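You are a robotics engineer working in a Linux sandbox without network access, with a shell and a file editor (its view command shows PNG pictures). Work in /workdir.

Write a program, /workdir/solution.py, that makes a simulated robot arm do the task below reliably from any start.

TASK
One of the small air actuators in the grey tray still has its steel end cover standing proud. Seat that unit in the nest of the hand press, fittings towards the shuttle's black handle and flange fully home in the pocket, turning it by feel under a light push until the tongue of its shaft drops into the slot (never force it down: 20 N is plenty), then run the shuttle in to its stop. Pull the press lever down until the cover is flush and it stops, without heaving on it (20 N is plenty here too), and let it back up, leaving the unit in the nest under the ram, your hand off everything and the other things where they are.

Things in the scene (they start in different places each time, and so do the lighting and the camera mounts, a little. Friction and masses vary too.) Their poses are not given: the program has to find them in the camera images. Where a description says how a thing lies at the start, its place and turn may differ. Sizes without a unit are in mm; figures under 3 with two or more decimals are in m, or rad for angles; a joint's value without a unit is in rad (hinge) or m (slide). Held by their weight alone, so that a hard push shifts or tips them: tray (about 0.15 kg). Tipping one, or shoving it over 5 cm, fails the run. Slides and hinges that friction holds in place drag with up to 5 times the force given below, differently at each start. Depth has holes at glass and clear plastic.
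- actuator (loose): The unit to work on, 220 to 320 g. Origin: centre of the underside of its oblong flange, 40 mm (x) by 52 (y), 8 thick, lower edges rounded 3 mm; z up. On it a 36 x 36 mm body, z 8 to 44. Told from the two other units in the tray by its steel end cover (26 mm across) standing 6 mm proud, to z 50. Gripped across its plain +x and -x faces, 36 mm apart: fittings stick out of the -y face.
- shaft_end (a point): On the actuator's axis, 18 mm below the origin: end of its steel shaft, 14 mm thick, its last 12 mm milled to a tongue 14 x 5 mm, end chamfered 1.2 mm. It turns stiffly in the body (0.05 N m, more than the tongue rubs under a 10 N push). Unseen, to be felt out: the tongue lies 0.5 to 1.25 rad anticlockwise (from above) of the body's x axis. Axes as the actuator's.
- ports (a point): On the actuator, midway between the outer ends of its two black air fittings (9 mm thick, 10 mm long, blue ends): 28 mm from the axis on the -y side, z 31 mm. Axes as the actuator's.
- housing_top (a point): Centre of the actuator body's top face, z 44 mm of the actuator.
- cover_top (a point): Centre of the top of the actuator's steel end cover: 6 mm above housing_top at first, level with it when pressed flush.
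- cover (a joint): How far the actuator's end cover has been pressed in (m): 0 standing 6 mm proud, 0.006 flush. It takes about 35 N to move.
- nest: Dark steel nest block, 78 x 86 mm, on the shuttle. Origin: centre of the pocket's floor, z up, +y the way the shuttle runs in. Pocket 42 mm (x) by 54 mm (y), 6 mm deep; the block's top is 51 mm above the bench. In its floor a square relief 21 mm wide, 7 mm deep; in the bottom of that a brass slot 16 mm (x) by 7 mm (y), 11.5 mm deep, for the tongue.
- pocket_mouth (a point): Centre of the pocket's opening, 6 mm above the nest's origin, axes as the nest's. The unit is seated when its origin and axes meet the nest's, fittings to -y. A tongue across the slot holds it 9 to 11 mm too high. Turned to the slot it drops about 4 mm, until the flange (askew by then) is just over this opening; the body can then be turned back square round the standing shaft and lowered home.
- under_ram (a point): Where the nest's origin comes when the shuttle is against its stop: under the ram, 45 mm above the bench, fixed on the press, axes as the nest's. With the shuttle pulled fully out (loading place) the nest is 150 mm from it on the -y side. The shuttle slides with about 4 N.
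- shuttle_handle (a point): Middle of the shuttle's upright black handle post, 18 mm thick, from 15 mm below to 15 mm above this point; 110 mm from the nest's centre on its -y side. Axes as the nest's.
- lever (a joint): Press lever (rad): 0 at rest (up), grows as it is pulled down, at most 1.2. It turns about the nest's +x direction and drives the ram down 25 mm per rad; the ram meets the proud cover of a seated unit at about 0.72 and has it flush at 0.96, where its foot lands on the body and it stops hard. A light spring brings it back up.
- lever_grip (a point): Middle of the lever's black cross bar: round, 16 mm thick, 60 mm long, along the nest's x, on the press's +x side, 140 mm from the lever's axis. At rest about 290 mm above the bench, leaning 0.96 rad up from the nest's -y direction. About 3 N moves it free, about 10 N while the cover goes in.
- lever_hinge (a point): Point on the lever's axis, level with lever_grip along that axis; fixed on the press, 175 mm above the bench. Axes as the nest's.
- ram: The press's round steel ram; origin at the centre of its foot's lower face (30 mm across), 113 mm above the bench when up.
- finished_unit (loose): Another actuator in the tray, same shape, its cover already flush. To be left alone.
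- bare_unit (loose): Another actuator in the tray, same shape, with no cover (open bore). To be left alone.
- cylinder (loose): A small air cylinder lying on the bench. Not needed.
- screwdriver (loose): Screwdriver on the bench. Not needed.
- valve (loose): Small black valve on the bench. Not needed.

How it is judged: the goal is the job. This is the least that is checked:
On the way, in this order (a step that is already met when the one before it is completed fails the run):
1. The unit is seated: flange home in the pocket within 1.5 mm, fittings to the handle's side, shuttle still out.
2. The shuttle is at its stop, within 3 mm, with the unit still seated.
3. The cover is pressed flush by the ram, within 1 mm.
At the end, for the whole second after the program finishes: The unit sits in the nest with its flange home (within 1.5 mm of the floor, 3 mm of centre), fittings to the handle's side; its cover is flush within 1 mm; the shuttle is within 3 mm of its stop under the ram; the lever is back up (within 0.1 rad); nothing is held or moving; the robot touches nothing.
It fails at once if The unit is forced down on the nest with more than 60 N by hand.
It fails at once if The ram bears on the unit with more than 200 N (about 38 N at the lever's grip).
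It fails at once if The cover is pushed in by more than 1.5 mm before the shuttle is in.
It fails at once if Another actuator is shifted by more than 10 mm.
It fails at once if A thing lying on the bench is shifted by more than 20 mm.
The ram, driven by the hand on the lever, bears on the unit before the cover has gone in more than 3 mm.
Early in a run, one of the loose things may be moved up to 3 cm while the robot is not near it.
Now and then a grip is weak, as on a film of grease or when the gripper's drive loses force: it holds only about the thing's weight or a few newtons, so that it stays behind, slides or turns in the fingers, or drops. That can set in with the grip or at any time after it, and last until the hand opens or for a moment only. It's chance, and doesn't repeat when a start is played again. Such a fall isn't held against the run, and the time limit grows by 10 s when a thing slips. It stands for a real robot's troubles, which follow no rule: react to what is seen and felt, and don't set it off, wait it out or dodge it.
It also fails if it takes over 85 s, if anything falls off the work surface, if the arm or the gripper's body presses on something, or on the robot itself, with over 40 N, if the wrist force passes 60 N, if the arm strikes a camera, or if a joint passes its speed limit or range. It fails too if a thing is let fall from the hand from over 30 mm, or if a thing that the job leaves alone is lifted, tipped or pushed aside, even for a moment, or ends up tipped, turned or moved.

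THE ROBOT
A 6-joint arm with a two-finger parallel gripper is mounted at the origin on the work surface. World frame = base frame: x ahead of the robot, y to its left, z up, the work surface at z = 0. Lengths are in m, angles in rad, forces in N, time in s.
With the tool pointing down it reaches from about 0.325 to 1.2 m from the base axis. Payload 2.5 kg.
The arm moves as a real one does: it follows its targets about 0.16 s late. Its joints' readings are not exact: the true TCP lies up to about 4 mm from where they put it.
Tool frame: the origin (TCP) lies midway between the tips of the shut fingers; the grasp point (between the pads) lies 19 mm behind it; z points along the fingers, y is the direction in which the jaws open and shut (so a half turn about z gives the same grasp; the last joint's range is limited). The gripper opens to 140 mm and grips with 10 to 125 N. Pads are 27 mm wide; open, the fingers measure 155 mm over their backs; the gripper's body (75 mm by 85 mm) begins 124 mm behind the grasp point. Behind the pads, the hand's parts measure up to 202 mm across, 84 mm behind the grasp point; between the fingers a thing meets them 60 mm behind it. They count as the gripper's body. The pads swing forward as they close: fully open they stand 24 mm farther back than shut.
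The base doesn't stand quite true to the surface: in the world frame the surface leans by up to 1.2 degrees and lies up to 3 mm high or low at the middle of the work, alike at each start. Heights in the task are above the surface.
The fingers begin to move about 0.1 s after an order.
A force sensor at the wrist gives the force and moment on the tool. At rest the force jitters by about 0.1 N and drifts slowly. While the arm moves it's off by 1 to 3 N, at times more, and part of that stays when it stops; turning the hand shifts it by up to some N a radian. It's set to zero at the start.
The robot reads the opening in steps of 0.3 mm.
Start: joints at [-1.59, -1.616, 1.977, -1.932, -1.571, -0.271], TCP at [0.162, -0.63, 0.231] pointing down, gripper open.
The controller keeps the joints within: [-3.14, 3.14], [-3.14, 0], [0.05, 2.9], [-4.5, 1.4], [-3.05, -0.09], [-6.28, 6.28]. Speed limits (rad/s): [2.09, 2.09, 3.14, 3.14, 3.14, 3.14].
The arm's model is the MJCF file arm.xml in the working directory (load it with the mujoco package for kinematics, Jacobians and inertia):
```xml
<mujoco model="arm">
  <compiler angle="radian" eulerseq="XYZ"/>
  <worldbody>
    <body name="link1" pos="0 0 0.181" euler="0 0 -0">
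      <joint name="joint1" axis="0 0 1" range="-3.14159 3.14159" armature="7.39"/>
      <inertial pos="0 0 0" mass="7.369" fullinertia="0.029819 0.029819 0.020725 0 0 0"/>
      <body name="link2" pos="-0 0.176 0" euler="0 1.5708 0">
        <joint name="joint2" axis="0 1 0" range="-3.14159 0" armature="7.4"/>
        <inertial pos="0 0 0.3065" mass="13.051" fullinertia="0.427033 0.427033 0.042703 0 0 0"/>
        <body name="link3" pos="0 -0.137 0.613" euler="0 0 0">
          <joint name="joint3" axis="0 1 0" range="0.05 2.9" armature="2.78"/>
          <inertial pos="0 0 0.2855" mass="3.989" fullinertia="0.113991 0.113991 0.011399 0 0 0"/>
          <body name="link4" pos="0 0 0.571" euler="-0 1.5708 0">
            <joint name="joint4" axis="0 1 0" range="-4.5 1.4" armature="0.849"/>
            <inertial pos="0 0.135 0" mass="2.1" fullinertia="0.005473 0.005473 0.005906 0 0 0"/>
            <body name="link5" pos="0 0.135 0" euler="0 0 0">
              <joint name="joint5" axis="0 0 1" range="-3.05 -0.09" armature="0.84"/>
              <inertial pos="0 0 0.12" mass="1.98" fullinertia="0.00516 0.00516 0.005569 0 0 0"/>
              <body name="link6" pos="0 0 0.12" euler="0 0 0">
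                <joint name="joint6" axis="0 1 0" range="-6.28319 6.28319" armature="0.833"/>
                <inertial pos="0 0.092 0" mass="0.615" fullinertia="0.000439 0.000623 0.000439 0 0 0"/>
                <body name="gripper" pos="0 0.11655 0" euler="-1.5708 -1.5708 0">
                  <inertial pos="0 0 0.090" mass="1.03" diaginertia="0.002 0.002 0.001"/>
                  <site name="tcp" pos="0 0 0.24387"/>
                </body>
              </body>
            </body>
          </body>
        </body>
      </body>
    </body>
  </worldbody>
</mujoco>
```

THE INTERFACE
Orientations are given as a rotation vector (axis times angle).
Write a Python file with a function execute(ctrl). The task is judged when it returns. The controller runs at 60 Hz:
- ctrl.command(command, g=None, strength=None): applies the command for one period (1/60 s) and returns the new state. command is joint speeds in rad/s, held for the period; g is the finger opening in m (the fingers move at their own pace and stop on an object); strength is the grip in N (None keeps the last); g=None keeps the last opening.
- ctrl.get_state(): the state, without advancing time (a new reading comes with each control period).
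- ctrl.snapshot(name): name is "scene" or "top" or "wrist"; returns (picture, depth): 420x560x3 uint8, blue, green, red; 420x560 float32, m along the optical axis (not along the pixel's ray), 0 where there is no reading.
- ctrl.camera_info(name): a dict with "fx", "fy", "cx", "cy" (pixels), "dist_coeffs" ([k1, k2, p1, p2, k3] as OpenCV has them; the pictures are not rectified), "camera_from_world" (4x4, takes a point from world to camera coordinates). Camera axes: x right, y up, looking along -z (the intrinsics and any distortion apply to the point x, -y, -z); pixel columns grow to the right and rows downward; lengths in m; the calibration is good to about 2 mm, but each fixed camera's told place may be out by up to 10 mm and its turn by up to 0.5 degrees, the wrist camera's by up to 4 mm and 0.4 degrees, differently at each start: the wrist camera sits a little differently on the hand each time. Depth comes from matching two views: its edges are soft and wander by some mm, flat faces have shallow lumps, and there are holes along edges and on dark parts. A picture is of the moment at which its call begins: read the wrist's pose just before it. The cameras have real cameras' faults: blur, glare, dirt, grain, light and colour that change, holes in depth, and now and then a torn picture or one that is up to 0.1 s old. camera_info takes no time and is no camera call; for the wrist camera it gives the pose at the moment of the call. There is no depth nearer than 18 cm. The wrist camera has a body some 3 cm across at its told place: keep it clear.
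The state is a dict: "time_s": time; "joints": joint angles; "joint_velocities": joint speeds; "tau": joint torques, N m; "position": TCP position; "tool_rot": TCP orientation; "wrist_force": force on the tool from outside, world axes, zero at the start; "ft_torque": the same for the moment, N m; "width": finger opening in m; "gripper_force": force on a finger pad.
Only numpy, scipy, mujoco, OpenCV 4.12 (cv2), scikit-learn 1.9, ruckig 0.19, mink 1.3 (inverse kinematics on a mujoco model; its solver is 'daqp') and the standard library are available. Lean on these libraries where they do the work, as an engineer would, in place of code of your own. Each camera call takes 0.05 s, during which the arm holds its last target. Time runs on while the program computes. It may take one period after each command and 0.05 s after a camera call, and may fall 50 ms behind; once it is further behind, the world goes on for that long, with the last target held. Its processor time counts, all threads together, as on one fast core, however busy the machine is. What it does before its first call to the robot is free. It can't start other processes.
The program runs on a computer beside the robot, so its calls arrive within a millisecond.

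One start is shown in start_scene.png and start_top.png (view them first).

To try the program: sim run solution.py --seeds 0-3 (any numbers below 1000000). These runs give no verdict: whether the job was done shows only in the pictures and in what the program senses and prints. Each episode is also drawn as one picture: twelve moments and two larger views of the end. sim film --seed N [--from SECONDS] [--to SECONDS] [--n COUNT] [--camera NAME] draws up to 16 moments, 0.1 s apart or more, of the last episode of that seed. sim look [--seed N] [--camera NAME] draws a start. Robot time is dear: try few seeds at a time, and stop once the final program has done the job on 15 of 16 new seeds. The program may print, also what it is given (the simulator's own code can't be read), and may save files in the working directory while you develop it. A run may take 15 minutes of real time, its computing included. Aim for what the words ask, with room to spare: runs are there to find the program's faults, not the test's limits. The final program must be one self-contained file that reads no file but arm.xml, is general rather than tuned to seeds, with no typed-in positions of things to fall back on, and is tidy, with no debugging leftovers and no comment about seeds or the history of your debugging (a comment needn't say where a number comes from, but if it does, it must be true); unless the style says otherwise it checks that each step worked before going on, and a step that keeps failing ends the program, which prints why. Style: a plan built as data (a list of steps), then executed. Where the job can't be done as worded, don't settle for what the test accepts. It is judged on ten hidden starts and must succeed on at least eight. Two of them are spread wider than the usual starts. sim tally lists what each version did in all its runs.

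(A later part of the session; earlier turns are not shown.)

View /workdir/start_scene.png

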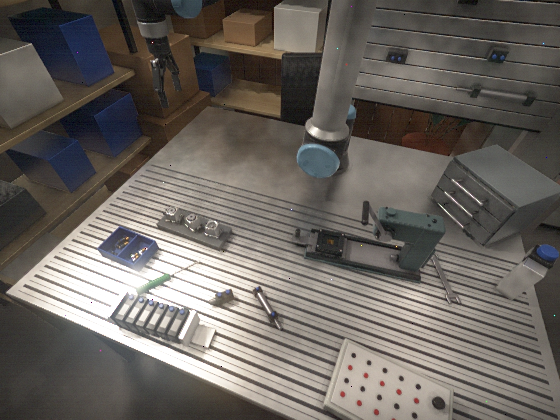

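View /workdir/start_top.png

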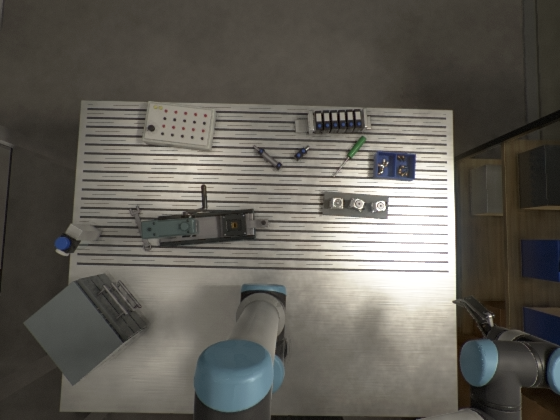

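```bash
cd /workdir; python - <<'E'
exec(open('ed.py').read())
rep('''        self.opening, self.bias = None, np.zeros(3)
''','''        self.opening, self.bias = None, np.zeros(3)
        self.weakest_grip = 0.0      # the least pad force since the fingers last came to rest
''')
rep('''        self.q = self.q + speed * DT
''','''        self.weakest_grip = min(self.weakest_grip, self.state["gripper_force"])
        self.q = self.q + speed * DT
''')
rep('''            if abs(self.width - before) < 0.5 * MM:
                break
''','''            if abs(self.width - before) < 0.5 * MM:
                break
        self.weakest_grip = self.state["gripper_force"]
''')
between('    def lift(self','    def set_down','''    def lift(self):
        """Lift the unit straight up. A short slide is accepted if a lapse of the grip, now over, explains it."""
        arm = self.arm
        rise = CARRY_HEIGHT - (inv(self.bench) @ arm.target @ self.held)[2, 3]
        arm.move(pose(self.bench[:3, 2] * rise) @ arm.target, speed=0.1)
        slid = self.check_upright_hold()
        require(arm.state["gripper_force"] > GRIP_FORCE / 2, "the grip has lost its force")
        require(slid < (10 if arm.weakest_grip < GRIP_FORCE / 2 else 2) * MM, "the unit slides in the fingers")

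''')
s=''.join(l for l in s.splitlines(True) if 'DBG' not in l)
save()
E
rm drop.json; cat -n solution.py | sed -n '1,2000p' | cut -c4- | head -480
```

```bash
cd /workdir; cat -n solution.py | cut -c4- | tail -n +481
```

```text
  1	"""Seat the actuator with the proud cover in the hand press and press its cover flush.
  2	
  3	Poses are 4x4 matrices; lengths are in m. The job is the list PLAN at the end of the file.
  4	"""
  5	from collections import Counter, namedtuple
  6	
  7	import cv2
  8	import mujoco
  9	import numpy as np
 10	from scipy import ndimage
 11	from scipy.optimize import least_squares
 12	from scipy.spatial import cKDTree
 13	from scipy.spatial.transform import Rotation
 14	
 15	MM = 1e-3
 16	DT = 1 / 60
 17	LAG = 0.16
 18	JOINT_SPEED = 0.7 * np.array([2.09, 2.09, 3.14, 3.14, 3.14, 3.14])
 19	inv, norm = np.linalg.inv, np.linalg.norm
 20	
 21	
 22	class Failed(Exception):
 23	    """A step did not work; `resume` names the step to go back to, if not the plan's own choice."""
 24	
 25	    def __init__(self, why, resume=None):
 26	        super().__init__(why)
 27	        self.resume = resume
 28	
 29	
 30	def require(ok, why, resume=None):
 31	    if not ok:
 32	        raise Failed(why, resume)
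 33	
 34	
 35	# ---------------------------------------------------------------- geometry
 36	
 37	def pose(p=(0, 0, 0), rotvec=(0, 0, 0)):
 38	    T = np.eye(4)
 39	    T[:3, :3] = Rotation.from_rotvec(rotvec).as_matrix()
 40	    T[:3, 3] = p
 41	    return T
 42	
 43	
 44	def at(x=0.0, y=0.0, z=0.0, yaw=0.0):
 45	    return pose((x, y, z), (0, 0, yaw))
 46	
 47	
 48	def apply(T, points):
 49	    return np.asarray(points) @ T[:3, :3].T + T[:3, 3]
 50	
 51	
 52	def rotvec_of(T):
 53	    return Rotation.from_matrix(T[:3, :3]).as_rotvec()
 54	
 55	
 56	def yaw_of(T):
 57	    return np.arctan2(T[1, 0] - T[0, 1], T[0, 0] + T[1, 1])
 58	
 59	
 60	def tilt_of(T):
 61	    return np.arccos(np.clip(T[2, 2], -1, 1))
 62	
 63	
 64	def inside(points, low, high):
 65	    """Which points lie within the box with these corners (in mm)."""
 66	    return np.all((points > np.multiply(low, MM)) & (points < np.multiply(high, MM)), axis=1)
 67	
 68	
 69	def patch(xs, ys, z):
 70	    return np.array([(x, y, z) for x in xs for y in ys], float) * MM
 71	
 72	
 73	# The hand pointing down, jaws along x, camera on the -y side.
 74	DOWN = np.array([[0, -1, 0, 0], [-1, 0, 0, 0], [0, 0, -1, 0], [0, 0, 0, 1.0]])
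 75	GRIP = at(z=15 * MM) @ DOWN          # the hand in the unit's frame: fingertips clear of the flange
 76	GRIP_FORCE = 60.0
 77	NEST_HEIGHT = 45 * MM
 78	BODY_TOP, COVER_TOP = 44 * MM, 50 * MM
 79	TRAVEL = 150 * MM
 80	HANDLE_Y = -110 * MM
 81	LEVER_RADIUS, LEVER_SWEEP, BAR_RADIUS = 140 * MM, 0.96, 8 * MM
 82	PAD_HALF_WIDTH = 13.5 * MM
 83	CARRY_HEIGHT = 0.108                 # of the unit's origin: its shaft clears the other units
 84	RAIL_LENGTH = 210 * MM               # from the front end of the shuttle's rails to under the ram
 85	FLUSH_READING = 0.55 * MM            # the depth camera reads the finished unit's cover this much proud
 86	PUSH = 9.0                           # the light push on the unit, N
 87	
 88	# Heights above the bench at sample points of the press (from the nest) and of the tray.
 89	PRESS_SHAPE = np.vstack([
 90	    patch((-31, -10, 10, 31), (-35, -12, 12, 35), 50), patch((-20, 0, 20), range(132, 290, 25), 222),
 91	    patch((-35, 0, 35), (58, 95), 17), patch((-35, 0, 35), (-56,), 20), patch((0,), (-110,), 60),
 92	    patch((-68,), range(-60, 100, 38), 0), patch((68,), (-60, -25, 10), 0)])
 93	TRAY_SHAPE = np.vstack([
 94	    patch((-9, 9), (-89, -71, -9, 9, 71, 89), 66), patch((-39, 39), range(-116, 117, 29), 23),
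 95	    patch((-62, 62), range(-116, 117, 58), 0), patch((-30, 0, 30), (-142, 142), 0)])
 96	
 97	NEST_SCREWS = patch((-33, 33), (-37, 37), 6)
 98	
 99	# Points on the tall parts of the press, from under the ram: head, column, lever arm and bar.
100	PRESS_TOWER = np.vstack(
101	    [patch(range(-35, 51, 17), range(-35, 160, 15), z) for z in range(70, 200, 20)]
102	    + [patch((-35, 0, 35), range(60, 160, 20), z) for z in range(-20, 70, 20)]
103	    + [patch((38, 46, 54), (-0.7 * rise - 6, -0.7 * rise + 6), 130 + rise) for rise in range(0, 120, 8)]
104	    + [patch(range(38, 128, 8), (-88, -80, -72), z) for z in (237, 253)])
105	
106	# The unit lying on a flat bench: on either plain face, on its fittings, on its back.
107	LYING = [pose(np.multiply(p, MM), rotvec) for p, rotvec in (
108	    ((-25, 0, 20.5), (0, 1.62, 0)), ((25, 0, 20.5), (0, -1.62, 0)),
109	    ((0, 25, 25.7), (1.48, 0, 0)), ((0, -25, 27.2), (-1.79, 0, 0)))]
110	
111	
112	def unit_distance(P):
113	    """Signed distance from points in the unit's frame to the surface of the unit."""
114	    x, y, z = (P / MM).T
115	
116	    def solid(*excess):
117	        e = np.stack(excess)
118	        return norm(np.maximum(e, 0), axis=0) + np.minimum(e.max(0), 0)
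119	
120	    r = np.hypot(x, y)
121	    return MM * np.min([
122	        solid(abs(x) - 20, abs(y) - 26, abs(z - 4) - 4),
123	        solid(abs(x) - 18, abs(y) - 18, abs(z - 22) - 22),
124	        solid(r - 13, abs(z - 25) - 25),
125	        solid(r - 7, abs(z) - 18),
126	        solid(np.hypot(abs(x) - 9, z - 31) - 4.5, abs(y + 14) - 14)], axis=0)
127	
128	
129	def lean_and_yaw(hand):
130	    """A hand pose as (position, the rotation vector that leans it from pointing down, its yaw)."""
131	    T = hand @ inv(DOWN)
132	    yaw = yaw_of(T)
133	    return hand[:3, 3], rotvec_of(T @ at(yaw=-yaw)), yaw
134	
135	
136	def hand_path(start, goal):
137	    """The hand's pose at s = 0..1 between two poses; it never leans more than at either end."""
138	    (p0, lean0, yaw0), (p1, lean1, yaw1) = lean_and_yaw(start), lean_and_yaw(goal)
139	    if abs(yaw1 - yaw0) > 2 * np.pi - 0.5:
140	        yaw1 -= np.sign(yaw1 - yaw0) * 2 * np.pi
141	    return lambda s: pose(p0 + s * (p1 - p0), lean0 + s * (lean1 - lean0)) @ at(yaw=yaw0 + s * (yaw1 - yaw0)) @ DOWN
142	
143	
144	def hand_boxes(opening):
145	    """Boxes (corners in mm, in the hand's frame) round the fingers, linkage, body, camera and wrist."""
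146	    w = opening / MM / 2
147	    return [((-15, w - 1, -50), (15, w + 10, 1)), ((-15, -w - 10, -50), (15, 1 - w, 1)),
148	            ((-20, w, -70), (20, w + 30, -40)), ((-20, -w - 30, -70), (20, -w, -40)),
149	            ((-24, -w - 52, -145), (24, w + 52, -70)), ((-52, -52, -260), (52, 52, -140)),
150	            ((50, -50, -260), (115, 35, -195)), ((-75, -75, -430), (75, 75, -260))]
151	
152	
153	def all_grasps():
154	    """(hand pose in the unit's frame, width gripped): across the plain faces, or fittings to back."""
155	    for angle in np.radians(np.arange(-150, 151, 15)):
156	        options = [(pose((0, 0, (27 if abs(angle) < 1.6 else 12) * MM), (angle, 0, 0)), 36 * MM)]
157	        if abs(angle) < 1.6:
158	            options.append((at(0, -5 * MM, 31 * MM, np.pi / 2) @ pose(rotvec=(angle, 0, 0)), 46 * MM))
159	        for centre, width in options:
160	            for flip in (0, np.pi):
161	                yield centre @ at(z=-8 * MM, yaw=flip) @ DOWN, width
162	
163	
164	GRASPS = list(all_grasps())
165	
166	
167	# ---------------------------------------------------------------- the arm
168	
169	class Arm:
170	    """Cartesian control: `target` is the pose last ordered, `hand` the pose last read."""
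171	
172	    def __init__(self, ctrl, model):
173	        self.ctrl, self.model, self.data = ctrl, model, mujoco.MjData(model)
174	        self.state = ctrl.get_state()
175	        self.q = np.array(self.state["joints"])
176	        self.target = self.forward(self.q)
177	        self.opening, self.bias = None, np.zeros(3)
178	        self.weakest_grip = 0.0      # the least pad force since the fingers last came to rest
179	
180	    @property
181	    def hand(self):
182	        return pose(self.state["position"], self.state["tool_rot"])
183	
184	    @property
185	    def force(self):
186	        return self.state["wrist_force"] - self.bias
187	
188	    @property
189	    def width(self):
190	        return self.state["width"]
191	
192	    def forward(self, q):
193	        self.data.qpos[:] = q
194	        mujoco.mj_kinematics(self.model, self.data)
195	        T = np.eye(4)
196	        T[:3, :3], T[:3, 3] = self.data.site_xmat[0].reshape(3, 3), self.data.site_xpos[0]
197	        return T
198	
199	    def solve(self, goal, seed):
200	        q, J = seed.copy(), np.zeros((6, 6))
201	        for _ in range(40):
202	            T = self.forward(q)
203	            error = np.r_[goal[:3, 3] - T[:3, 3], rotvec_of(goal @ inv(T))]
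204	            if abs(error).max() < 1e-5:
205	                low, high = self.model.jnt_range.T
206	                require(np.all((q > low + 0.03) & (q < high - 0.03)), "a joint would reach its limit")
207	                return q
208	            mujoco.mj_comPos(self.model, self.data)
209	            mujoco.mj_jacSite(self.model, self.data, J[:3], J[3:], 0)
210	            dq = np.linalg.solve(J, error)
211	            q += dq / max(1, abs(dq).max() / 0.4)
212	        raise Failed("a pose is out of reach")
213	
214	    def roomy(self, goal):
215	        """Whether the arm can take this pose with its wrist well clear of the bench and of its own base."""
216	        try:
217	            q = self.solve(goal, self.q)
218	        except Failed:
219	            return False
220	        wrist = self.data.xpos[4:7]
221	        return q[2] < 2.55 and wrist[:, 2].min() > 0.2 and norm(wrist[:, :2], axis=1).min() > 0.26
222	
223	    def tick(self, goal):
224	        """Order `goal` for one control period."""
225	        speed = (self.solve(goal, self.q) - self.q) / DT
226	        speed /= max(1, (abs(speed) / JOINT_SPEED).max())
227	        self.state = self.ctrl.command(speed, self.opening, GRIP_FORCE)
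228	        self.weakest_grip = min(self.weakest_grip, self.state["gripper_force"])
229	        self.q = self.q + speed * DT
230	        self.target = self.forward(self.q)
231	
232	    def hold(self, seconds):
233	        for _ in range(round(seconds / DT)):
234	            self.tick(self.target)
235	
236	    def settle(self):
237	        """Wait until the arm has caught up with its target."""
238	        for _ in range(40):
239	            self.hold(DT)
240	            if abs(self.state["joints"] - self.q).max() < 2e-4:
241	                break
242	
243	    def tare(self):
244	        readings = []
245	        for _ in range(5):
246	            self.hold(DT)
247	            readings.append(self.state["wrist_force"])
248	        self.bias = np.mean(readings, axis=0)
249	
250	    def move(self, goal, speed=0.35, guard=25.0):
251	        """Move smoothly in a straight line; stop and back off if the hand meets something."""
252	        along, joints = hand_path(self.target, goal), [self.q]
253	        distance, lean = norm((goal - self.target)[:3, 3]), norm((goal - self.target)[:3, 2])
254	        for s in np.arange(1, 7) / 6:
255	            joints.append(self.solve(along(s), joints[-1]))
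256	        seconds = max(0.2, distance / speed, np.sqrt(distance / 0.35), lean / 0.9,
257	                      1.9 * 6 * (abs(np.diff(joints, axis=0)) / JOINT_SPEED).max())
258	        path, steps = [self.target], int(seconds / DT)
259	        for u in np.arange(1, steps + 1) / steps:
260	            T = along(u ** 3 * (10 - 15 * u + 6 * u * u))
261	            self.tick(T)
262	            path.append(T)
263	            if norm(self.force) > guard:
264	                for T in path[:-round(3 * LAG / DT):-2]:
265	                    self.tick(T)
266	                raise Failed("the hand met something in its way")
267	
268	    def probe(self, direction, distance, speed, limit):
269	        """Creep along `direction` until the force against it reaches `limit`; says whether it did."""
270	        start = self.target
271	        for s in np.arange(0, distance, speed * DT):
272	            self.tick(pose(direction * s) @ start)
273	            if -self.force @ direction > limit:
274	                self.tick(pose(direction * (s - speed * LAG / 2)) @ start)
275	                return True
276	        return False
277	
278	    def fingers(self, opening):
279	        """Order an opening and wait until the fingers stand still."""
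280	        self.opening = opening
281	        self.hold(0.15)
282	        for _ in range(15):
283	            before = self.width
284	            self.hold(0.1)
285	            if abs(self.width - before) < 0.5 * MM:
286	                break
287	        self.weakest_grip = self.state["gripper_force"]
288	
289	
290	# ---------------------------------------------------------------- seeing
291	
292	class View:
293	    """One picture with its depth readings as points in the world."""
294	
295	    def __init__(self, ctrl, name, correction=np.eye(4)):
296	        info = ctrl.camera_info(name)
297	        picture, depth = ctrl.snapshot(name)
298	        self.grey = cv2.cvtColor(picture, cv2.COLOR_BGR2GRAY).astype(np.float32)
299	        self.K = np.array([[info["fx"], 0, info["cx"]], [0, info["fy"], info["cy"]], [0, 0, 1]])
300	        self.camera = correction @ inv(info["camera_from_world"]) @ np.diag([1.0, -1, -1, 1])
301	        rows, columns = np.nonzero(depth > 0)
302	        require(len(rows) > 5000, f"no depth from the {name} camera")
303	        rays = cv2.undistortPoints(np.c_[columns, rows].astype(np.float32)[:, None], self.K,
304	                                   np.array(info["dist_coeffs"], float))[:, 0]
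305	        self.points = apply(self.camera, np.c_[rays, np.ones(len(rays))] * depth[rows, columns, None])
306	        window = np.ones((3, 3))
307	        step = cv2.dilate(depth, window) - cv2.erode(np.where(depth > 0, depth, np.float32(9)), window)
308	        self.firm = self.points[(step < 0.03 * depth)[rows, columns]]    # those not smeared over an edge
309	
310	    def bench(self, around, reach):
311	        """The bench's frame: z along its normal, origin on it under the world's origin."""
312	        P = self.points[::7]
313	        P = P[(norm(P[:, :2] - around[:2], axis=1) < reach) & (abs(P[:, 2]) < 0.03)]
314	        require(len(P) > 300, "the bench is not in view")
315	        A = np.c_[P[:, :2], np.ones(len(P))]
316	        counts, edges = np.histogram(P[:, 2], np.arange(-0.03, 0.03, 2 * MM))
317	        plane = np.array([0, 0, edges[np.argmax(counts > counts.max() / 2)] + 2 * MM])
318	        for band in (8, 5, 4, 3, 3):
319	            near = abs(A @ plane - P[:, 2]) < band * MM
320	            plane = np.linalg.lstsq(A[near], P[near, 2], rcond=None)[0]
321	        return pose((0, 0, plane[2]), (plane[1], -plane[0], 0))
322	
323	    def face_on(self, frame, half, cell):
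324	        """The wrist camera's picture as it falls on the xy plane of `frame`, rows along y."""
325	        n = round(half / cell)
326	        grid = np.array([[cell, 0, -n * cell], [0, cell, -n * cell], [0, 0, 1]])
327	        H = self.K @ (inv(self.camera) @ frame)[:3, [0, 1, 3]] @ grid
328	        return cv2.warpPerspective(self.grey, H, (2 * n + 1,) * 2,
329	                                   flags=cv2.INTER_CUBIC | cv2.WARP_INVERSE_MAP)
330	
331	    def disc(self, frame, radius, sign, reach):
332	        """The xy offset from `frame` of a bright (sign 1) or dark (-1) disc; None if there is none."""
333	        cell = 0.2 * MM
334	        n = round((radius + 1.2 * MM) / cell)
335	        r = np.hypot(*np.mgrid[-n:n + 1, -n:n + 1]) * cell
336	        disc = (sign * np.tanh((radius - r) / (0.4 * MM))).astype(np.float32)
337	        scores = cv2.matchTemplate(self.face_on(frame, n * cell + reach, cell), disc, cv2.TM_CCOEFF_NORMED)
338	        _, score, _, peak = cv2.minMaxLoc(scores)
339	        return (np.array(peak) - len(scores) // 2) * cell if score > 0.65 else None
340	
341	    def near(self, frame, low, high):
342	        """The points within a box (corners in mm) of `frame`, in that frame."""
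343	        P = apply(inv(frame), self.points)
344	        return P[inside(P, low, high)]
345	
346	
347	def find_shape(points, shape, origin_height, yaws, cell=5 * MM):
348	    """Match sample heights to a height map of `points`; gives x, y, yaw and the mean misfit."""
349	    margin = norm(shape[:, :2], axis=1).max() + 2 * cell
350	    corner = points[:, :2].min(0) - margin
351	    heights = np.full(((points[:, :2].max(0) + margin - corner) / cell).astype(int) + 2, -1, np.float32)
352	    np.maximum.at(heights, tuple(np.rint((points[:, :2] - corner) / cell).astype(int).T), points[:, 2])
353	    heights = np.where(heights < -0.5, cv2.dilate(heights, np.ones((3, 3))), heights)
354	    cells = np.argwhere(abs(heights - origin_height) < 0.02)
355	    require(len(cells), "nothing of the right height is in view")
356	    stride, best = [heights.shape[1], 1], (np.inf,)
357	    for yaw in yaws:
358	        offsets = np.rint(apply(at(yaw=yaw), shape)[:, :2] / cell).astype(int) @ stride
359	        found = heights.ravel()[(cells @ stride)[:, None] + offsets]
360	        misfit = np.minimum(abs(found - shape[:, 2].astype(np.float32)), 0.02).mean(1)
361	        best = min(best, (misfit.min(), *(cells[misfit.argmin()] * cell + corner), yaw))
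362	    return (*best[1:], best[0])
363	
364	
365	def find_nest(view, guess):
366	    """The nest's pose from the wrist camera: roughly by its top face's depth, finely by its screws."""
367	    bench = view.bench(guess[:3, 3], 0.3)
368	    local = inv(bench) @ guess
369	    frame = bench @ at(local[0, 3], local[1, 3], NEST_HEIGHT, yaw_of(local))
370	    top = view.near(frame, (-70, -75, 4), (70, 75, 8))
371	    require(len(top) > 1500, "the nest is not in view")
372	    (x, y), _, degrees = cv2.minAreaRect((top[inliers(top, 1.5 * MM), :2] / MM).astype(np.float32))
373	    frame = frame @ at(x * MM, y * MM, np.median(top[:, 2]) - 6 * MM, np.radians((degrees + 45) % 90 - 45))
374	    offsets = [(screw[:2], view.disc(frame @ pose(screw), 3 * MM, 1, 7 * MM)) for screw in NEST_SCREWS]
375	    pairs = np.array([(complex(*p), complex(*(p + offset))) for p, offset in offsets if offset is not None])
376	    while len(pairs) >= 3:
377	        expected, seen = pairs.T
378	        turn = np.angle(np.vdot(expected - expected.mean(), seen - seen.mean()))
379	        shifts = seen - expected * np.exp(1j * turn)
380	        misfit = abs(shifts - shifts.mean())
381	        if misfit.max() < 0.7 * MM:
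382	            return frame @ at(shifts.mean().real, shifts.mean().imag, yaw=turn)
383	        pairs = np.delete(pairs, misfit.argmax(), axis=0)
384	    raise Failed("the nest's screws are not visible")
385	
386	
387	def find_travel(view, nest):
388	    """How far the shuttle is from its stop, from where the rails beside it end."""
389	    P = view.near(nest, (-52, -125, -50), (52, -45, -16))
390	    P = P[abs(P[:, 0]) > 44 * MM]
391	    require(len(P) > 200, "the shuttle's rails are not in view")
392	    P = P[np.argsort(-P[:, 1])]
393	    on_rail = np.where(P[:, 2] > -23.5 * MM, 1, -1)
394	    return RAIL_LENGTH + P[np.cumsum(on_rail).argmax(), 1]
395	
396	
397	def find_bar(view, frame):
398	    """The middle of the lever's cross bar at rest, in the frame of the nest under the ram."""
399	    P = view.near(frame, (62, -125, 225), (135, -40, 265))
400	    require(len(P) > 200, "the lever's bar is not at its resting place")
401	    fit = least_squares(lambda c: norm(P[:, 1:] - c, axis=1) - BAR_RADIUS,
402	                        np.median(P[:, 1:], axis=0) - (0, 6 * MM), loss="cauchy", f_scale=0.5 * MM)
403	    return np.r_[np.percentile(P[:, 0], 98) - 30 * MM, fit.x]
404	
405	
406	def clusters(points, cell):
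407	    """A label for each point: points in touching cells of the xy plane share one; strays get 0."""
408	    cells = tuple(((points[:, :2] - points[:, :2].min(0)) / cell).astype(int).T + 2)
409	    taken = np.zeros(np.max(cells, axis=1) + 3, bool)
410	    taken[cells] = True
411	    return ndimage.label(ndimage.binary_opening(ndimage.binary_closing(taken)))[0][cells]
412	
413	
414	def inliers(points, cell):
415	    """Which points belong to the largest cluster."""
416	    labels = clusters(points, cell)
417	    return labels == np.bincount(labels).argmax()
418	
419	
420	def find_upright_units(view, bench):
421	    """(pose, height of the cover above the body) of each actuator standing in view."""
422	    P, units = view.near(bench, (-2000, -2000, 50), (2000, 2000, 100)), []
423	    high = P[P[:, 2] > 0.064]
424	    labels = clusters(high, 1.5 * MM) if len(high) else np.zeros(1, int)
425	    for label in range(1, labels.max() + 1):
426	        top = high[labels == label]
427	        if len(top) < 300:
428	            continue
429	        (x, y), size, degrees = cv2.minAreaRect((top[:, :2] / MM).astype(np.float32))
430	        if min(size) < 30 or max(size) > 46:
431	            continue
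432	        r = norm(top[:, :2] - (x * MM, y * MM), axis=1)
433	        rim, middle = top[r > 15.5 * MM, 2], P[norm(P[:, :2] - (x * MM, y * MM), axis=1) < 11 * MM, 2]
434	        if min(len(rim), len(middle)) < 30:
435	            continue
436	        turns = [at(x * MM, y * MM, np.median(rim) - BODY_TOP, np.radians(degrees + 90 * k)) for k in range(4)]
437	        fittings = [np.all(abs(apply(inv(T), P) / MM - (0, -25, 33)) < (15, 4, 4), axis=1).sum() for T in turns]
438	        units.append((bench @ turns[np.argmax(fittings)], np.median(middle) - np.median(rim)))
439	    return units
440	
441	
442	def fit_unit(points, guess, rounds=(4 * MM, 1 * MM)):
443	    """Fit the unit's shape to `points`; gives its pose and the share of the points that lie on it."""
444	    points = points[::max(1, len(points) // 500)]
445	    centre = at(z=35 * MM)
446	    for scale in rounds:
447	        local = apply(inv(guess @ centre), points)
448	        fit = least_squares(lambda v: unit_distance(apply(centre @ inv(pose(v[:3], v[3:])), local)),
449	                            np.zeros(6), loss="cauchy", f_scale=scale, x_scale=[0.02] * 3 + [1] * 3,
450	                            max_nfev=15, ftol=1e-3)
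451	        guess = guess @ centre @ pose(fit.x[:3], fit.x[3:]) @ inv(centre)
452	    return guess, np.mean(abs(fit.fun) < 1.5 * MM)
453	
454	
455	def fit_best(points, guesses):
456	    """The best fit of the unit's shape to `points`, starting from the likeliest of `guesses`."""
457	    require(len(points) > 300, "the unit is not in view")
458	    points = points[::max(1, len(points) // 500)]
459	
460	    def misfit(T, scale):
461	        return np.minimum(abs(unit_distance(apply(inv(T), points))), scale).mean()
462	
463	    fits = [fit_unit(points, T) for T in sorted(guesses, key=lambda T: misfit(T, 5 * MM))[:5]]
464	    unit, share = min(fits, key=lambda fit: misfit(fit[0], 3 * MM))
465	    require(share > 0.6, "what is in view does not have the unit's shape")
466	    return unit
467	
468	
469	def refine_unit(view, points, guess):
470	    """The unit's pose by its shape in depth, then centred on the dark dot of its cover."""
471	    unit = fit_best(points, [guess])
472	    dot = view.disc(unit @ at(z=COVER_TOP), 4 * MM, -1, 1.6 * MM)
473	    return unit if dot is None else unit @ at(*dot)
474	
475	
476	def face_guesses(points):
477	    """The 24 poses of the unit that put one of its faces on the largest flat patch of `points`."""
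478	    require(len(points) > 300, "the unit is not in view")
479	    P = points[::max(1, len(points) // 800)]
480	    a, b, c = P[np.random.default_rng(0).integers(len(P), size=(3, 300))]
```

```text
481	    normals = np.cross(b - a, c - a) + 1e-12
482	    normals /= norm(normals, axis=1, keepdims=True)
483	    on_plane = abs(normals @ P.T - (normals * a).sum(1, keepdims=True)) < 0.8 * MM
484	    flat = P[on_plane[on_plane.sum(1).argmax()]]
485	    normal = np.linalg.svd(flat - flat.mean(0), full_matrices=False)[2][2]
486	    plane = pose(flat.mean(0), Rotation.align_vectors(normal * np.sign(normal[2]), (0, 0, 1))[0].as_rotvec())
487	    flat = apply(inv(plane), flat)
488	    (x, y), _, degrees = cv2.minAreaRect((flat[inliers(flat, 3 * MM), :2] / MM).astype(np.float32))
489	    faces = [at(z=BODY_TOP), pose(rotvec=(np.pi, 0, 0))] + [
490	        at(z=26 * MM, yaw=k * np.pi / 2) @ pose((18 * MM, 0, 0), (0, np.pi / 2, 0)) for k in range(4)]
491	    return [plane @ at(x * MM, y * MM, 0, np.radians(degrees + 90 * k)) @ inv(face)
492	            for face in faces for k in range(4)]
493	
494	
495	def thin(points, cell):
496	    """One of the points in each cubic cell."""
497	    return points[np.unique(np.floor(points / cell).astype(int) @ (1 << 20, 1 << 10, 1), return_index=True)[1]]
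498	
499	
500	def new_points(points, before, tolerance):
501	    """Those of `points` that lie away from everything in `before`."""
502	    return points[cKDTree(before, balanced_tree=False).query(points, distance_upper_bound=tolerance)[0] > tolerance]
503	
504	
505	def upright(T, frame, yaw=None):
506	    """The unit's pose T stood square to `frame` about the top of its cover."""
507	    local = inv(frame) @ T
508	    return frame @ at(*apply(local, (0, 0, COVER_TOP)), yaw_of(local) if yaw is None else yaw) @ at(z=-COVER_TOP)
509	
510	
511	# ---------------------------------------------------------------- the steps
512	
513	class Job:
514	    """What is known so far, and one method for each step of the plan."""
515	
516	    def __init__(self, ctrl, model):
517	        self.ctrl, self.arm = ctrl, Arm(ctrl, model)
518	        self.mount = np.eye(4)       # correction of the wrist camera's told pose, in the hand's frame
519	        self.held = inv(GRIP)        # the unit in the hand's frame
520	        self.bench = self.tray = self.nest = self.under_ram = self.hinge = None
521	        self.unit = None             # where the unit was last seen, out of the hand
522	        self.home = None             # its place in the tray
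523	        self.top_view = self.scene_view = None   # the bench before the unit was lifted
524	        self.scenery = []            # points on the things near the work, from the wrist camera
525	        self.obstacles = None        # points on everything but the unit, once it has fallen
526	        self.drop = None             # where to set the unit down
527	        self.pick = None             # the grasp of a fallen unit, and the width it grips
528	        self.ruled_out = []          # places where a search found something else
529	        self.first_yaw = -0.3        # where the search for the slot begins
530	        self.angle = 0.0             # of the lever
531	
532	    # Helpers
533	
534	    def look(self):
535	        self.arm.settle()
536	        self.arm.hold(0.05)
537	        hand = self.arm.hand
538	        return View(self.ctrl, "wrist", hand @ self.mount @ inv(hand))
539	
540	    def observe(self, measure):
541	        """Apply `measure` to a wrist view, taking new pictures if one is spoilt."""
542	        for _ in range(2):
543	            try:
544	                return measure(self.look())
545	            except Failed as failure:
546	                continue
547	        return measure(self.look())
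548	
549	    def standing(self, points, low):
550	        """Those of `points` that are more than `low` above the bench, leaving out the robot."""
551	        P = points[(apply(inv(self.bench), points)[:, 2] > low) & inside(points, (300, -800, -50), (1100, 800, 320))]
552	        return P[~inside(apply(inv(self.arm.hand), P), (-130, -130, -500), (130, 130, 8))]
553	
554	    def without_unit(self, points, margin):
555	        """`points` less those within `margin` mm of the unit as it first stood in the tray."""
556	        half = np.array([22, 29]) + margin
557	        return points[~inside(apply(inv(self.home), points), (*-half, 3), (*half, 70))]
558	
559	    def clear(self, hand, opening):
560	        """Whether the hand fits at this pose between the bench and the obstacles."""
561	        boxes = hand_boxes(opening)
562	        centres, halves = np.mean(boxes, axis=1) * MM, np.ptp(boxes, axis=1) * MM / 2
563	        local = inv(self.bench) @ hand
564	        if (apply(local, centres)[:, 2] - halves @ abs(local[2, :3])).min() < -3 * MM:
565	            return False
566	        P = apply(inv(hand), self.obstacles)
567	        P = P[abs(P[:, :2]).max(1) < 0.12]
568	        return np.all(abs(P[:, None] - centres) < halves, axis=2).sum() < 3
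569	
570	    def transfer(self, goal):
571	        """Go to `goal`, crossing as low as the obstacles allow."""
572	        for height in (0.13, 0.17, 0.22, 0.28, 0.34):
573	            path = hand_path(*(at(z=max(0, height - T[2, 3])) @ T for T in (self.arm.target, goal)))
574	            if self.obstacles is None or all(self.clear(path(s), 0.1) for s in np.linspace(0.1, 0.9, 9)):
575	                break
576	        self.travel(goal, height)
577	
578	    def travel(self, goal, height):
579	        """Go to `goal` with the fingertips at least `height` up while crossing."""
580	        if self.arm.target[2, 3] < height - 2 * MM:
581	            self.arm.move(at(z=height - self.arm.target[2, 3]) @ self.arm.target)
582	        self.arm.move(at(z=max(0, height - goal[2, 3])) @ goal)
583	        if goal[2, 3] < height:
584	            self.arm.move(goal)
585	
586	    def unit_in_nest(self):
587	        """The held unit's pose in the nest's frame."""
588	        return inv(self.nest) @ self.arm.hand @ self.held
589	
590	    def require_held(self):
591	        require(self.arm.width > 15 * MM, "the unit has left the hand", "search")
592	
593	    def check_hold(self):
594	        """Measure anew how the unit sits in the hand; gives how far it has slid."""
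595	        def measure(view):
596	            self.require_held()
597	            hand, half = self.arm.hand, self.arm.width / MM / 2 - 1
598	            P = apply(hand, view.near(hand, (-50, -half, -55), (50, half, 35)))
599	            P = P[apply(inv(self.bench), P)[:, 2] > NEST_HEIGHT + 12 * MM]
600	            slides = [at(z=dz * MM) @ hand @ self.held for dz in range(-36, 13, 3)]
601	            guess = min(slides, key=lambda T: np.minimum(abs(unit_distance(apply(inv(T), P[::10]))), 4 * MM).sum())
602	            return refine_unit(view, P, guess)
603	
604	        self.require_held()
605	        unit, frame = self.observe(measure), self.arm.hand @ inv(GRIP)
606	        if norm(rotvec_of(inv(frame) @ unit)) < 0.05:
607	            unit = upright(unit, frame, yaw=0)
608	        before, self.held = self.held, inv(self.arm.hand) @ unit
609	        return norm((self.held - before)[:3, 3])
610	
611	    def feel(self, yaw, rate, done, seconds):
612	        """Keep a light push on the held unit, yielding sideways, while turning it to `yaw`.
613	
614	        Ends when done(height in the nest, yaw, push) holds, and says whether it did.
615	        """
616	        arm = self.arm
617	        ordered = inv(self.nest) @ arm.target @ self.held
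618	        p, turn = ordered[:3, 3].copy(), yaw_of(ordered)
619	        for _ in range(round(seconds / DT)):
620	            self.require_held()
621	            f = arm.force @ self.nest[:3, :3]
622	            sideways = f[:2] * max(0, 1 - 3 / max(norm(f[:2]), 1e-6))
623	            p[:2] += np.clip(0.2 * MM * sideways, -3 * MM, 3 * MM) * DT
624	            p[2] += np.clip(0.35 * MM * (f[2] - PUSH), -4 * MM, 10 * MM) * DT
625	            turn += np.clip(yaw - turn, -rate * DT, rate * DT)
626	            arm.tick(self.nest @ at(*p, turn) @ inv(self.held))
627	            now = self.unit_in_nest()
628	            if done(now[2, 3], yaw_of(now), f[2]):
629	                return True
630	        return False
631	
632	    def slide_shuttle(self, distance):
633	        """Push the handle with the shut fingers along the rails, towards a stop `distance` away."""
634	        arm, sign = self.arm, np.sign(distance)
635	        along = sign * self.nest[:3, 1]
636	        contact = self.nest @ at(0, HANDLE_Y - sign * (9 * MM + PAD_HALF_WIDTH), -3 * MM) @ DOWN
637	        arm.opening = 0.0
638	        self.travel(pose(-along * 7 * MM + (0, 0, 45 * MM)) @ contact, 0.1)
639	        arm.fingers(0.0)
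640	        arm.move(pose(-along * 7 * MM) @ contact, guard=12)
641	        arm.settle()
642	        arm.tare()
643	        s, end, forces = -7 * MM, abs(distance), []
644	        while s < end - 5 * MM:
645	            s += DT * min(0.09, 0.012 + 3 * max(0, s - 3 * MM), 0.005 + 3 * max(0, end - 6 * MM - s))
646	            arm.tick(pose(along * s) @ contact)
647	            forces.append(-arm.force @ along)
648	            if forces[-1] > 32:
649	                break
650	        drag = np.median(forces[len(forces) // 2:])
651	        stopped = arm.probe(along, 14 * MM, 5 * MM, np.clip(drag + 6, 10, 30))
652	        moved = (arm.hand - contact)[:3, 3] @ along
653	        arm.move(pose(along * (moved - 8 * MM)) @ contact, guard=np.inf)
654	        arm.move(pose(along * (moved - 8 * MM) + (0, 0, 55 * MM)) @ contact)
655	        self.nest = pose(along * moved) @ self.nest
656	        require(stopped and abs(moved - end) < 5 * MM, "the shuttle did not reach its stop")
657	
658	    def on_lever(self, angle):
659	        """The shut fingertips lying on the bar when the lever is at `angle`."""
660	        rise = LEVER_SWEEP - angle
661	        return (self.hinge @ at(0, -LEVER_RADIUS * np.cos(rise), LEVER_RADIUS * np.sin(rise))
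662	                @ pose(rotvec=(-rise / 2, 0, 0)) @ at(0, BAR_RADIUS * rise / 2 - 2 * MM, BAR_RADIUS) @ DOWN)
663	
664	    def see_bar(self):
665	        """Look down on the lever's bar from above the press."""
666	        self.arm.opening = 0.0
667	        if self.arm.target[2, 3] < 0.25:
668	            self.arm.move(self.under_ram @ at(0, -0.19, 0.13) @ DOWN)
669	            self.arm.move(self.under_ram @ at(0.03, -0.19, 0.29) @ DOWN)
670	        self.arm.move(self.under_ram @ at(0.088, -0.055, 0.29) @ DOWN)
671	        return self.observe(lambda view: find_bar(view, self.under_ram))
672	
673	    # Steps
674	
675	    def survey(self):
676	        view = View(self.ctrl, "top")
677	        self.bench = view.bench(np.array([0.6, 0]), 0.45)
678	        P = view.near(self.bench, (150, -900, -30), (1200, 900, 2000))
679	        x, y, yaw, misfit = find_shape(P, PRESS_SHAPE, NEST_HEIGHT, np.arange(-np.pi, np.pi, 0.06))
680	        require(misfit < 8 * MM, "the press was not found")
681	        self.nest = self.bench @ at(x, y, NEST_HEIGHT, yaw)
682	        x, y, yaw, misfit = find_shape(P, TRAY_SHAPE, 0.065, yaw + np.arange(-1.57, 1.57, 0.08))
683	        require(misfit < 8 * MM, "the tray was not found")
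684	        self.tray = self.bench @ at(x, y, 0, yaw)
685	        self.top_view = view
686	
687	    def measure_nest(self):
688	        """See the nest with the hand turned two ways, which also shows how the camera is mounted."""
689	        self.mount, self.arm.opening, sightings = np.eye(4), 0.1, []
690	        for yaw in (-1.0, 0):
691	            goal = self.nest @ at(0, -24 * MM, 60 * MM, yaw) @ DOWN
692	            self.travel(goal, 0.1 if norm((self.arm.target - goal)[:2, 3]) < 0.1 else 0.16)
693	            view, self.nest = self.observe(lambda view: (view, find_nest(view, self.nest)))
694	            to_hand = inv(self.arm.hand)
695	            sightings.append((self.arm.hand, to_hand @ self.nest, apply(to_hand, view.firm[::2])))
696	        travel = find_travel(view, self.nest)
697	
698	        def mount(v):
699	            return pose((v[0], v[1], 0), (v[2], v[3], 0))
700	
701	        def disagreement(v):
702	            a, b = (hand @ mount(v) @ seen for hand, seen, _ in sightings)
703	            return np.r_[(a - b)[:2, 3] / (0.2 * MM), (a - b)[:2, 2] / 0.002, v[2:] / 0.004]
704	
705	        self.mount = mount(least_squares(disagreement, np.zeros(4)).x)
706	        require(norm(self.mount[:3, 3]) < 12 * MM, "the two views of the nest disagree")
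707	        require(0.08 < travel < TRAVEL + 5 * MM, "the shuttle is not out")
708	        self.nest = sightings[-1][0] @ self.mount @ sightings[-1][1]
709	        self.bench, self.under_ram = self.nest @ at(z=-NEST_HEIGHT), self.nest @ at(y=travel)
710	        self.scenery = [self.standing(apply(hand @ self.mount, P[P[:, 2] > 10 * MM]), 6 * MM)
711	                        for hand, _, P in sightings]
712	        return "pull shuttle out" if travel < TRAVEL - 26 * MM else None
713	
714	    def pull_shuttle_out(self):
715	        """Make room between the hand and the lever when the nest stands well short of its loading place."""
716	        self.slide_shuttle((inv(self.nest) @ self.under_ram)[1, 3] - TRAVEL)
717	
718	    def proud_unit(self, view, near):
719	        bench = view.bench(near[:3, 3], 0.3)
720	        units = [T for T, proud in find_upright_units(view, bench)
721	                 if 3.5 * MM < proud < 8.5 * MM and norm((T - near)[:2, 3]) < 0.16]
722	        require(len(units) == 1, f"{len(units)} units with a proud cover are in view")
723	        P = apply(units[0], view.near(units[0], (-25, -33, 12), (25, 30, 56)))
724	        return upright(refine_unit(view, P, units[0]), bench)
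725	
726	    def choose_unit(self):
727	        self.arm.opening = 0.1
728	        self.travel(self.tray @ at(0, 25 * MM, 0.17) @ DOWN, 0.1)
729	        view, self.unit = self.observe(lambda view: (view, self.proud_unit(view, self.tray)))
730	        self.home = self.drop = self.unit
731	        self.scenery.append(self.standing(view.firm, 6 * MM))
732	        self.scene_view = View(self.ctrl, "scene")
733	
734	    def grip(self):
735	        arm = self.arm
736	        arm.opening = 0.07
737	        self.travel(self.unit @ at(z=70 * MM) @ GRIP, 0.1)
738	        self.unit = self.observe(lambda view: self.proud_unit(view, self.unit))
739	        if norm((self.unit - self.home)[:3, 3]) < 0.04:
740	            self.drop = self.unit
741	        arm.tare()
742	        arm.opening = 0.055
743	        arm.move(self.unit @ at(z=42 * MM) @ GRIP)
744	        arm.move(self.unit @ GRIP, speed=0.07, guard=10)
745	        arm.settle()
746	        arm.fingers(0.0)
747	        self.held = inv(GRIP)
748	        require(abs(arm.width - 35 * MM) < 4 * MM, "the fingers did not close on the body")
749	
750	    def lift(self):
751	        """Lift the unit straight up. A short slide is accepted if a lapse of the grip, now over, explains it."""
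752	        arm = self.arm
753	        rise = CARRY_HEIGHT - (inv(self.bench) @ arm.target @ self.held)[2, 3]
754	        arm.move(pose(self.bench[:3, 2] * rise) @ arm.target, speed=0.1)
755	        slid = self.check_upright_hold()
756	        require(arm.state["gripper_force"] > GRIP_FORCE / 2, "the grip has lost its force")
757	        require(slid < (10 if arm.weakest_grip < GRIP_FORCE / 2 else 2) * MM, "the unit slides in the fingers")
758	
759	    def set_down(self):
760	        """Put the unit down at `drop`, so as to grip it afresh."""
761	        arm, up = self.arm, self.bench[:3, 2]
762	        self.transfer(pose(up * 55 * MM) @ self.drop @ inv(self.held))
763	        self.check_hold()
764	        arm.tare()
765	        arm.move(pose(up * 24 * MM) @ self.drop @ inv(self.held), guard=10)
766	        arm.move(pose(up * 3 * MM) @ self.drop @ inv(self.held), speed=0.04, guard=8)
767	        require(arm.probe(-up, 12 * MM, 6 * MM, 5) or arm.force[2] > 1.2, "the unit met nothing to rest on")
768	        arm.fingers(arm.width + 22 * MM)
769	        arm.move(arm.target @ at(z=-55 * MM))
770	        self.unit = self.drop
771	        return "see fallen" if tilt_of(self.drop) > 0.1 else None
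772	
773	    def search(self):
774	        """Find roughly where the unit fell, by what is new in the scene camera's view."""
775	        self.arm.opening = 0.1
776	        self.transfer(self.under_ram @ at(0, -0.33, 0.16) @ DOWN)
777	        self.arm.settle()
778	        P = self.standing(View(self.ctrl, "scene").points, 18 * MM)
779	        P = P[(P[:, 2] < 0.12) & (norm(P[:, :2] - self.arm.hand[:2, 3], axis=1) < 0.5)]
780	        P = new_points(P, self.without_unit(self.standing(self.scene_view.points, -10 * MM), 12), 9 * MM)
781	        for place in self.ruled_out:
782	            P = P[norm(P - place, axis=1) > 40 * MM]
783	        require(len(P) > 20, "the unit is nowhere to be seen")
784	        spot = P[max(cKDTree(P).query_ball_point(P, 30 * MM), key=len)].mean(0)
785	        self.unit = pose(spot) @ at(z=-25 * MM)
786	        near = np.vstack([thin(self.without_unit(np.vstack(self.scenery), 3), 5 * MM),
787	                          apply(self.under_ram, PRESS_TOWER)])
788	        far = new_points(self.without_unit(self.standing(self.top_view.firm, 18 * MM), 20), near, 35 * MM)
789	        self.obstacles = np.vstack([near, thin(far, 12 * MM)])
790	
791	    def see_fallen(self):
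792	        """Measure the fallen unit's pose from close by and plan how to stand it up."""
793	        spot = apply(self.unit, (0, 0, 25 * MM))
794	        views = (pose(spot) @ at(yaw=yaw_of(self.nest)) @ at(0, y, z) @ DOWN
795	                 for z in (0.09, 0.14, 0.2, 0.3) for y in (0.03, 0, -0.04))
796	        above = next((T for T in views if self.clear(T, 0.11)), None)
797	        require(above is not None, "the unit lies where the hand cannot look at it")
798	        self.arm.opening = 0.1
799	        self.transfer(above)
800	        scenery = self.without_unit(np.vstack(self.scenery), 3)
801	
802	        def measure(view):
803	            P = self.standing(view.firm, 5 * MM)
804	            P = new_points(P[norm(P[:, :2] - spot[:2], axis=1) < 60 * MM], scenery, 4 * MM)
805	            require(len(P) > 300, "the unit is not in view")
806	            P = P[inliers(P, 3 * MM)]
807	            return fit_best(P, face_guesses(P))
808	
809	        self.ruled_out.append(spot)
810	        self.unit = self.observe(measure)
811	        self.ruled_out.clear()
812	        if tilt_of(inv(self.bench) @ self.unit) < 0.06:
813	            return "grip"
814	        self.pick, self.drop = self.plan_righting()
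815	
816	    def usable_grasps(self, unit):
817	        """{index in GRASPS: awkwardness} of the grasps that the hand has room for, the unit being at `unit`."""
818	        usable = {}
819	        for i, (grasp, width) in enumerate(GRASPS):
820	            hand = unit @ grasp
821	            lean, yaw = tilt_of(hand @ inv(DOWN)), yaw_of(hand @ inv(DOWN))
822	            if lean < 1.1 and abs(yaw) < 2.8 and self.clear(hand, width + 20 * MM) \
823	                    and self.clear(hand @ at(z=-45 * MM), width + 20 * MM) and self.arm.roomy(hand):
824	                usable[i] = lean ** 2 + 0.1 * abs(yaw) + 20 * width
825	        return usable
826	
827	    def plan_righting(self):
828	        """A grasp and where to take the unit: upright into the tray, or first to a free patch of bench."""
829	        def moves(picks, places):
830	            return [(picks[i] + cost, i, place) for place, grasps in places for i, cost in grasps.items() if i in picks]
831	
832	        picks = self.usable_grasps(self.unit)
833	        require(picks, "the hand has no room to grip the unit where it lies")
834	        homes = [(T, self.usable_grasps(T)) for T in (self.home @ at(yaw=a) for a in (0, -0.8, 0.8, -1.6, 1.6))]
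835	        options = moves(picks, homes)
836	        for lying in sorted(LYING, key=lambda T: -T[2, :3] @ self.unit[2, :3]):
837	            if options:
838	                break
839	            free = self.free_patch()
840	            for place in (free @ at(yaw=k * np.pi / 4) @ lying for k in range(8)):
841	                grasps = self.usable_grasps(place)
842	                onward = min((cost for cost, _, _ in moves(grasps, homes)), default=None)
843	                if onward is not None:
844	                    options += [(cost + 2 * onward, i, T) for cost, i, T in moves(picks, [(place, grasps)])]
845	        require(options, "there is no way to stand the unit up")
846	        _, i, place = min(options, key=lambda option: option[0])
847	        return GRASPS[i], place
848	
849	    def free_patch(self):
850	        """A place on the bench near the tray with room all round."""
851	        P = self.top_view.near(self.bench, (-2000, -2000, -8), (2000, 2000, 8))
852	        P = apply(self.bench, thin(P, 20 * MM) * (1, 1, 0))
853	        P = P[(norm(P[:, :2], axis=1) > 0.45) & (norm(P - self.tray[:3, 3], axis=1) < 0.3)]
854	        room = np.minimum(cKDTree(self.obstacles[:, :2]).query(P[:, :2])[0], 0.1)
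855	        best = P[np.argmax(room - 0.03 * norm(P - self.unit[:3, 3], axis=1))]
856	        return self.bench @ pose(apply(inv(self.bench), best))
857	
858	    def pick_fallen(self):
859	        arm, (grasp, width) = self.arm, self.pick
860	        goal = self.unit @ grasp
861	        arm.opening = width + 18 * MM
862	        self.transfer(goal @ at(z=-45 * MM))
863	        arm.settle()
864	        arm.tare()
865	        arm.move(goal @ at(z=-6 * MM), speed=0.06, guard=10)
866	        if arm.probe(goal[:3, 2], 6 * MM, 10 * MM, 4):
867	            arm.move(at(z=3 * MM) @ arm.target)
868	        arm.fingers(0.0)
869	        self.held = inv(grasp)
870	        if abs(arm.width - width) > 7 * MM:
871	            arm.fingers(width + 18 * MM)
872	            arm.move(goal @ at(z=-45 * MM))
873	            raise Failed("the fingers did not close on the unit")
874	        arm.move(at(z=0.13 - goal[2, 3]) @ arm.target, speed=0.15)
875	        arm.hold(LAG)
876	        require(arm.width > 15 * MM, "the unit stayed behind")
877	
878	    def carry(self):
879	        self.arm.move(self.nest @ at(z=CARRY_HEIGHT - NEST_HEIGHT, yaw=self.first_yaw) @ inv(self.held),
880	                      speed=0.22)
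881	        self.require_held()
882	        self.arm.move(self.nest @ at(z=40 * MM, yaw=self.first_yaw) @ inv(self.held))
883	        self.check_upright_hold()
884	
885	    def lower(self):
886	        """Bring the tongue down into the relief until it rests on something."""
887	        arm = self.arm
888	        arm.tare()
889	        for height, speed in ((21 * MM, 0.035), (12 * MM, 0.012)):
890	            arm.move(self.nest @ at(z=height, yaw=self.first_yaw) @ inv(self.held), speed, guard=7)
891	        self.feel(self.first_yaw, 0.4, lambda z, yaw, push: push > 5 or z < 7 * MM, 4)
892	
893	    def check_upright_hold(self):
894	        slid = self.check_hold()
895	        require(self.arm.width > 31 * MM and tilt_of(GRIP @ self.held) < 0.01,
896	                "the unit has turned in the fingers", "set down")
897	        return slid
898	
899	    def find_slot(self):
900	        """Turn the unit clockwise under the light push until its tongue drops; failing that, back again."""
901	        self.first_yaw = 0.0
902	        for end in (-1.4, 0.1):
903	            self.feel(end, 0.35, lambda z, yaw, push: z < 7.5 * MM or abs(yaw - end) < 0.01, 6)
904	            self.feel(yaw_of(self.unit_in_nest()), 0.35, lambda z, yaw, push: push > 5, 3)
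905	            slid = self.check_upright_hold()
906	            if self.unit_in_nest()[2, 3] < 7.5 * MM:
907	                return
908	            require(slid < 1.5 * MM, "the fingers slid down the unit")
909	        raise Failed("the tongue did not drop into the slot", "start over")
910	
911	    def seat(self):
912	        """Turn the body back square round the standing shaft and let the flange down into the pocket."""
913	        self.feel(0, 0.6, lambda z, yaw, push: z < 1.5 * MM and abs(yaw) < 0.02 and push > 7, 7)
914	        slid = self.check_upright_hold()
915	        require(self.unit_in_nest()[2, 3] < 1 * MM, "the flange did not go home", "seat" if slid > MM else "lift")
916	
917	    def release(self):
918	        def measure(view):
919	            nest = find_nest(view, self.nest)
920	            P = apply(nest, view.near(nest, (-25, -33, 12), (25, 30, 70)))
921	            return nest, refine_unit(view, P, nest)
922	
923	        self.arm.fingers(0.06)
924	        self.arm.move(at(z=50 * MM) @ self.arm.target)
925	        self.arm.opening = 0.1
926	        self.arm.move(self.nest @ at(0, -5 * MM, 70 * MM) @ DOWN)
927	        self.nest, self.unit = self.observe(measure)
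928	        seat = inv(self.nest) @ self.unit
929	        require(seat[2, 3] < 1.2 * MM and norm(seat[:2, 3]) < 3 * MM and norm(rotvec_of(seat)) < 0.1,
930	                "the unit is not seated", "grip")
931	
932	    def run_shuttle(self):
933	        self.slide_shuttle(max((inv(self.nest) @ self.under_ram)[1, 3], 1 * MM))
934	
935	    def find_lever(self):
936	        bar = self.see_bar()
937	        self.hinge = self.under_ram @ pose(bar) @ at(0, LEVER_RADIUS * np.cos(LEVER_SWEEP),
938	                                                     -LEVER_RADIUS * np.sin(LEVER_SWEEP))
939	
940	    def pull_lever(self):
941	        arm, forces = self.arm, []
942	        self.angle = -0.05
943	        arm.move(self.on_lever(self.angle))
944	        arm.settle()
945	        arm.tare()
946	        stopped = False
947	        while self.angle < LEVER_SWEEP + 0.08 and not stopped:
948	            self.angle += DT * np.interp(self.angle, [0, 0.08, 0.6, 0.68, 0.86, 0.91],
949	                                         [0.15, 0.45, 0.45, 0.14, 0.14, 0.035])
950	            arm.tick(self.on_lever(self.angle))
951	            force = arm.force @ arm.hand[:3, :3]
952	            self.hinge = pose(0.4 * MM * DT * arm.hand[:3, :2] @ force[:2]) @ self.hinge
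953	            forces.append(-force[2])
954	            limit = 22 if self.angle < 0.91 else np.clip(np.median(forces[-90:]) + 4, 14, 22)
955	            stopped = np.mean(forces[-3:]) > limit
956	        self.angle -= 0.002
957	        for _ in range(15):
958	            arm.tick(self.on_lever(self.angle))
959	        reached = self.angle
960	        for u in np.linspace(0, 1, 130):
961	            arm.tick(self.on_lever(reached - (reached + 0.1) * u * u * (3 - 2 * u)))
962	        require(stopped and reached > LEVER_SWEEP - 0.06, "the lever did not come to its hard stop")
963	
964	    def inspect(self):
965	        """See that the lever is back up, the unit still home and its cover flush."""
966	        def measure(view):
967	            top = view.near(self.under_ram, (-16, -16, 38), (16, 16, 56))
968	            r = norm(top[:, :2], axis=1)
969	            parts = top[r < 10 * MM], top[r > 15 * MM], view.near(self.under_ram, (-36, -40, 2), (36, -30, 10))
970	            require(min(map(len, parts)) > 30, "the unit is not to be seen under the ram")
971	            return [np.median(P[:, 2]) for P in parts]
972	
973	        bar = apply(inv(self.hinge) @ self.under_ram, self.see_bar())
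974	        require(np.arctan2(bar[2], -bar[1]) > LEVER_SWEEP - 0.08, "the lever has not come back up")
975	        self.arm.opening = 0.1
976	        self.arm.move(self.under_ram @ at(0.03, -0.2, 0.29) @ DOWN)
977	        self.arm.move(self.under_ram @ pose((0, -0.09, 0.075), (0.45, 0, 0)) @ DOWN)
978	        cover, body, block = self.observe(measure)
979	        lifted = body - BODY_TOP - (block - 6 * MM)
980	        proud = cover - body - FLUSH_READING
981	        print(f"The cover stands {proud / MM:.1f} mm proud, the flange {lifted / MM:.1f} mm off the floor.")
982	        require(lifted < 1.5 * MM, "the unit is no longer seated")
983	        require(proud < 0.7 * MM, "the cover is not flush", "find lever")
984	
985	
986	# ---------------------------------------------------------------- the plan
987	
988	# then: the step that follows (the next in the list by default); retry: where to go on a failure.
989	Step = namedtuple("Step", "name action tries retry then", defaults=(None, None))
990	PLAN = [
991	    Step("survey", Job.survey, 4),
992	    Step("measure nest", Job.measure_nest, 3),
993	    Step("choose unit", Job.choose_unit, 2),
994	    Step("grip", Job.grip, 3),
995	    Step("lift", Job.lift, 4, retry="set down"),
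996	    Step("carry", Job.carry, 3, retry="set down"),
997	    Step("lower", Job.lower, 3, retry="lift"),
998	    Step("find slot", Job.find_slot, 4),
999	    Step("seat", Job.seat, 4),
000	    Step("release", Job.release, 2),
001	    Step("run shuttle in", Job.run_shuttle, 2),
002	    Step("find lever", Job.find_lever, 2),
003	    Step("pull lever", Job.pull_lever, 2, retry="find lever"),
004	    Step("inspect", Job.inspect, 2, then="finished"),
005	    # Side steps, taken only when one of the above calls for them.
006	    Step("pull shuttle out", Job.pull_shuttle_out, 2, then="measure nest"),
007	    Step("search", Job.search, 3),
008	    Step("see fallen", Job.see_fallen, 3, retry="search"),
009	    Step("pick fallen", Job.pick_fallen, 3, retry="see fallen"),
010	    Step("set down", Job.set_down, 3, then="grip"),
011	    Step("start over", Job.set_down, 2, then="measure nest"),
012	]
013	
014	
015	def execute(ctrl):
016	    job = Job(ctrl, mujoco.MjModel.from_xml_path("arm.xml"))
017	    names, failures = [step.name for step in PLAN], Counter()
018	    name = names[0]
019	    while name != "finished":
020	        step = PLAN[names.index(name)]
021	        try:
022	            chosen = step.action(job)
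023	        except Failed as failure:
024	            print(f"{job.arm.state['time_s']:5.1f} s  {name}: failed, {failure}")
025	            failures[name] += 1
026	            if failures[name] >= step.tries:
027	                print(f"Stopped: '{name}' keeps failing.")
028	                return
029	            name = failure.resume or step.retry or name
030	        else:
031	            print(f"{job.arm.state['time_s']:5.1f} s  {name}: done")
032	            name = chosen or step.then or names[names.index(name) + 1]
```

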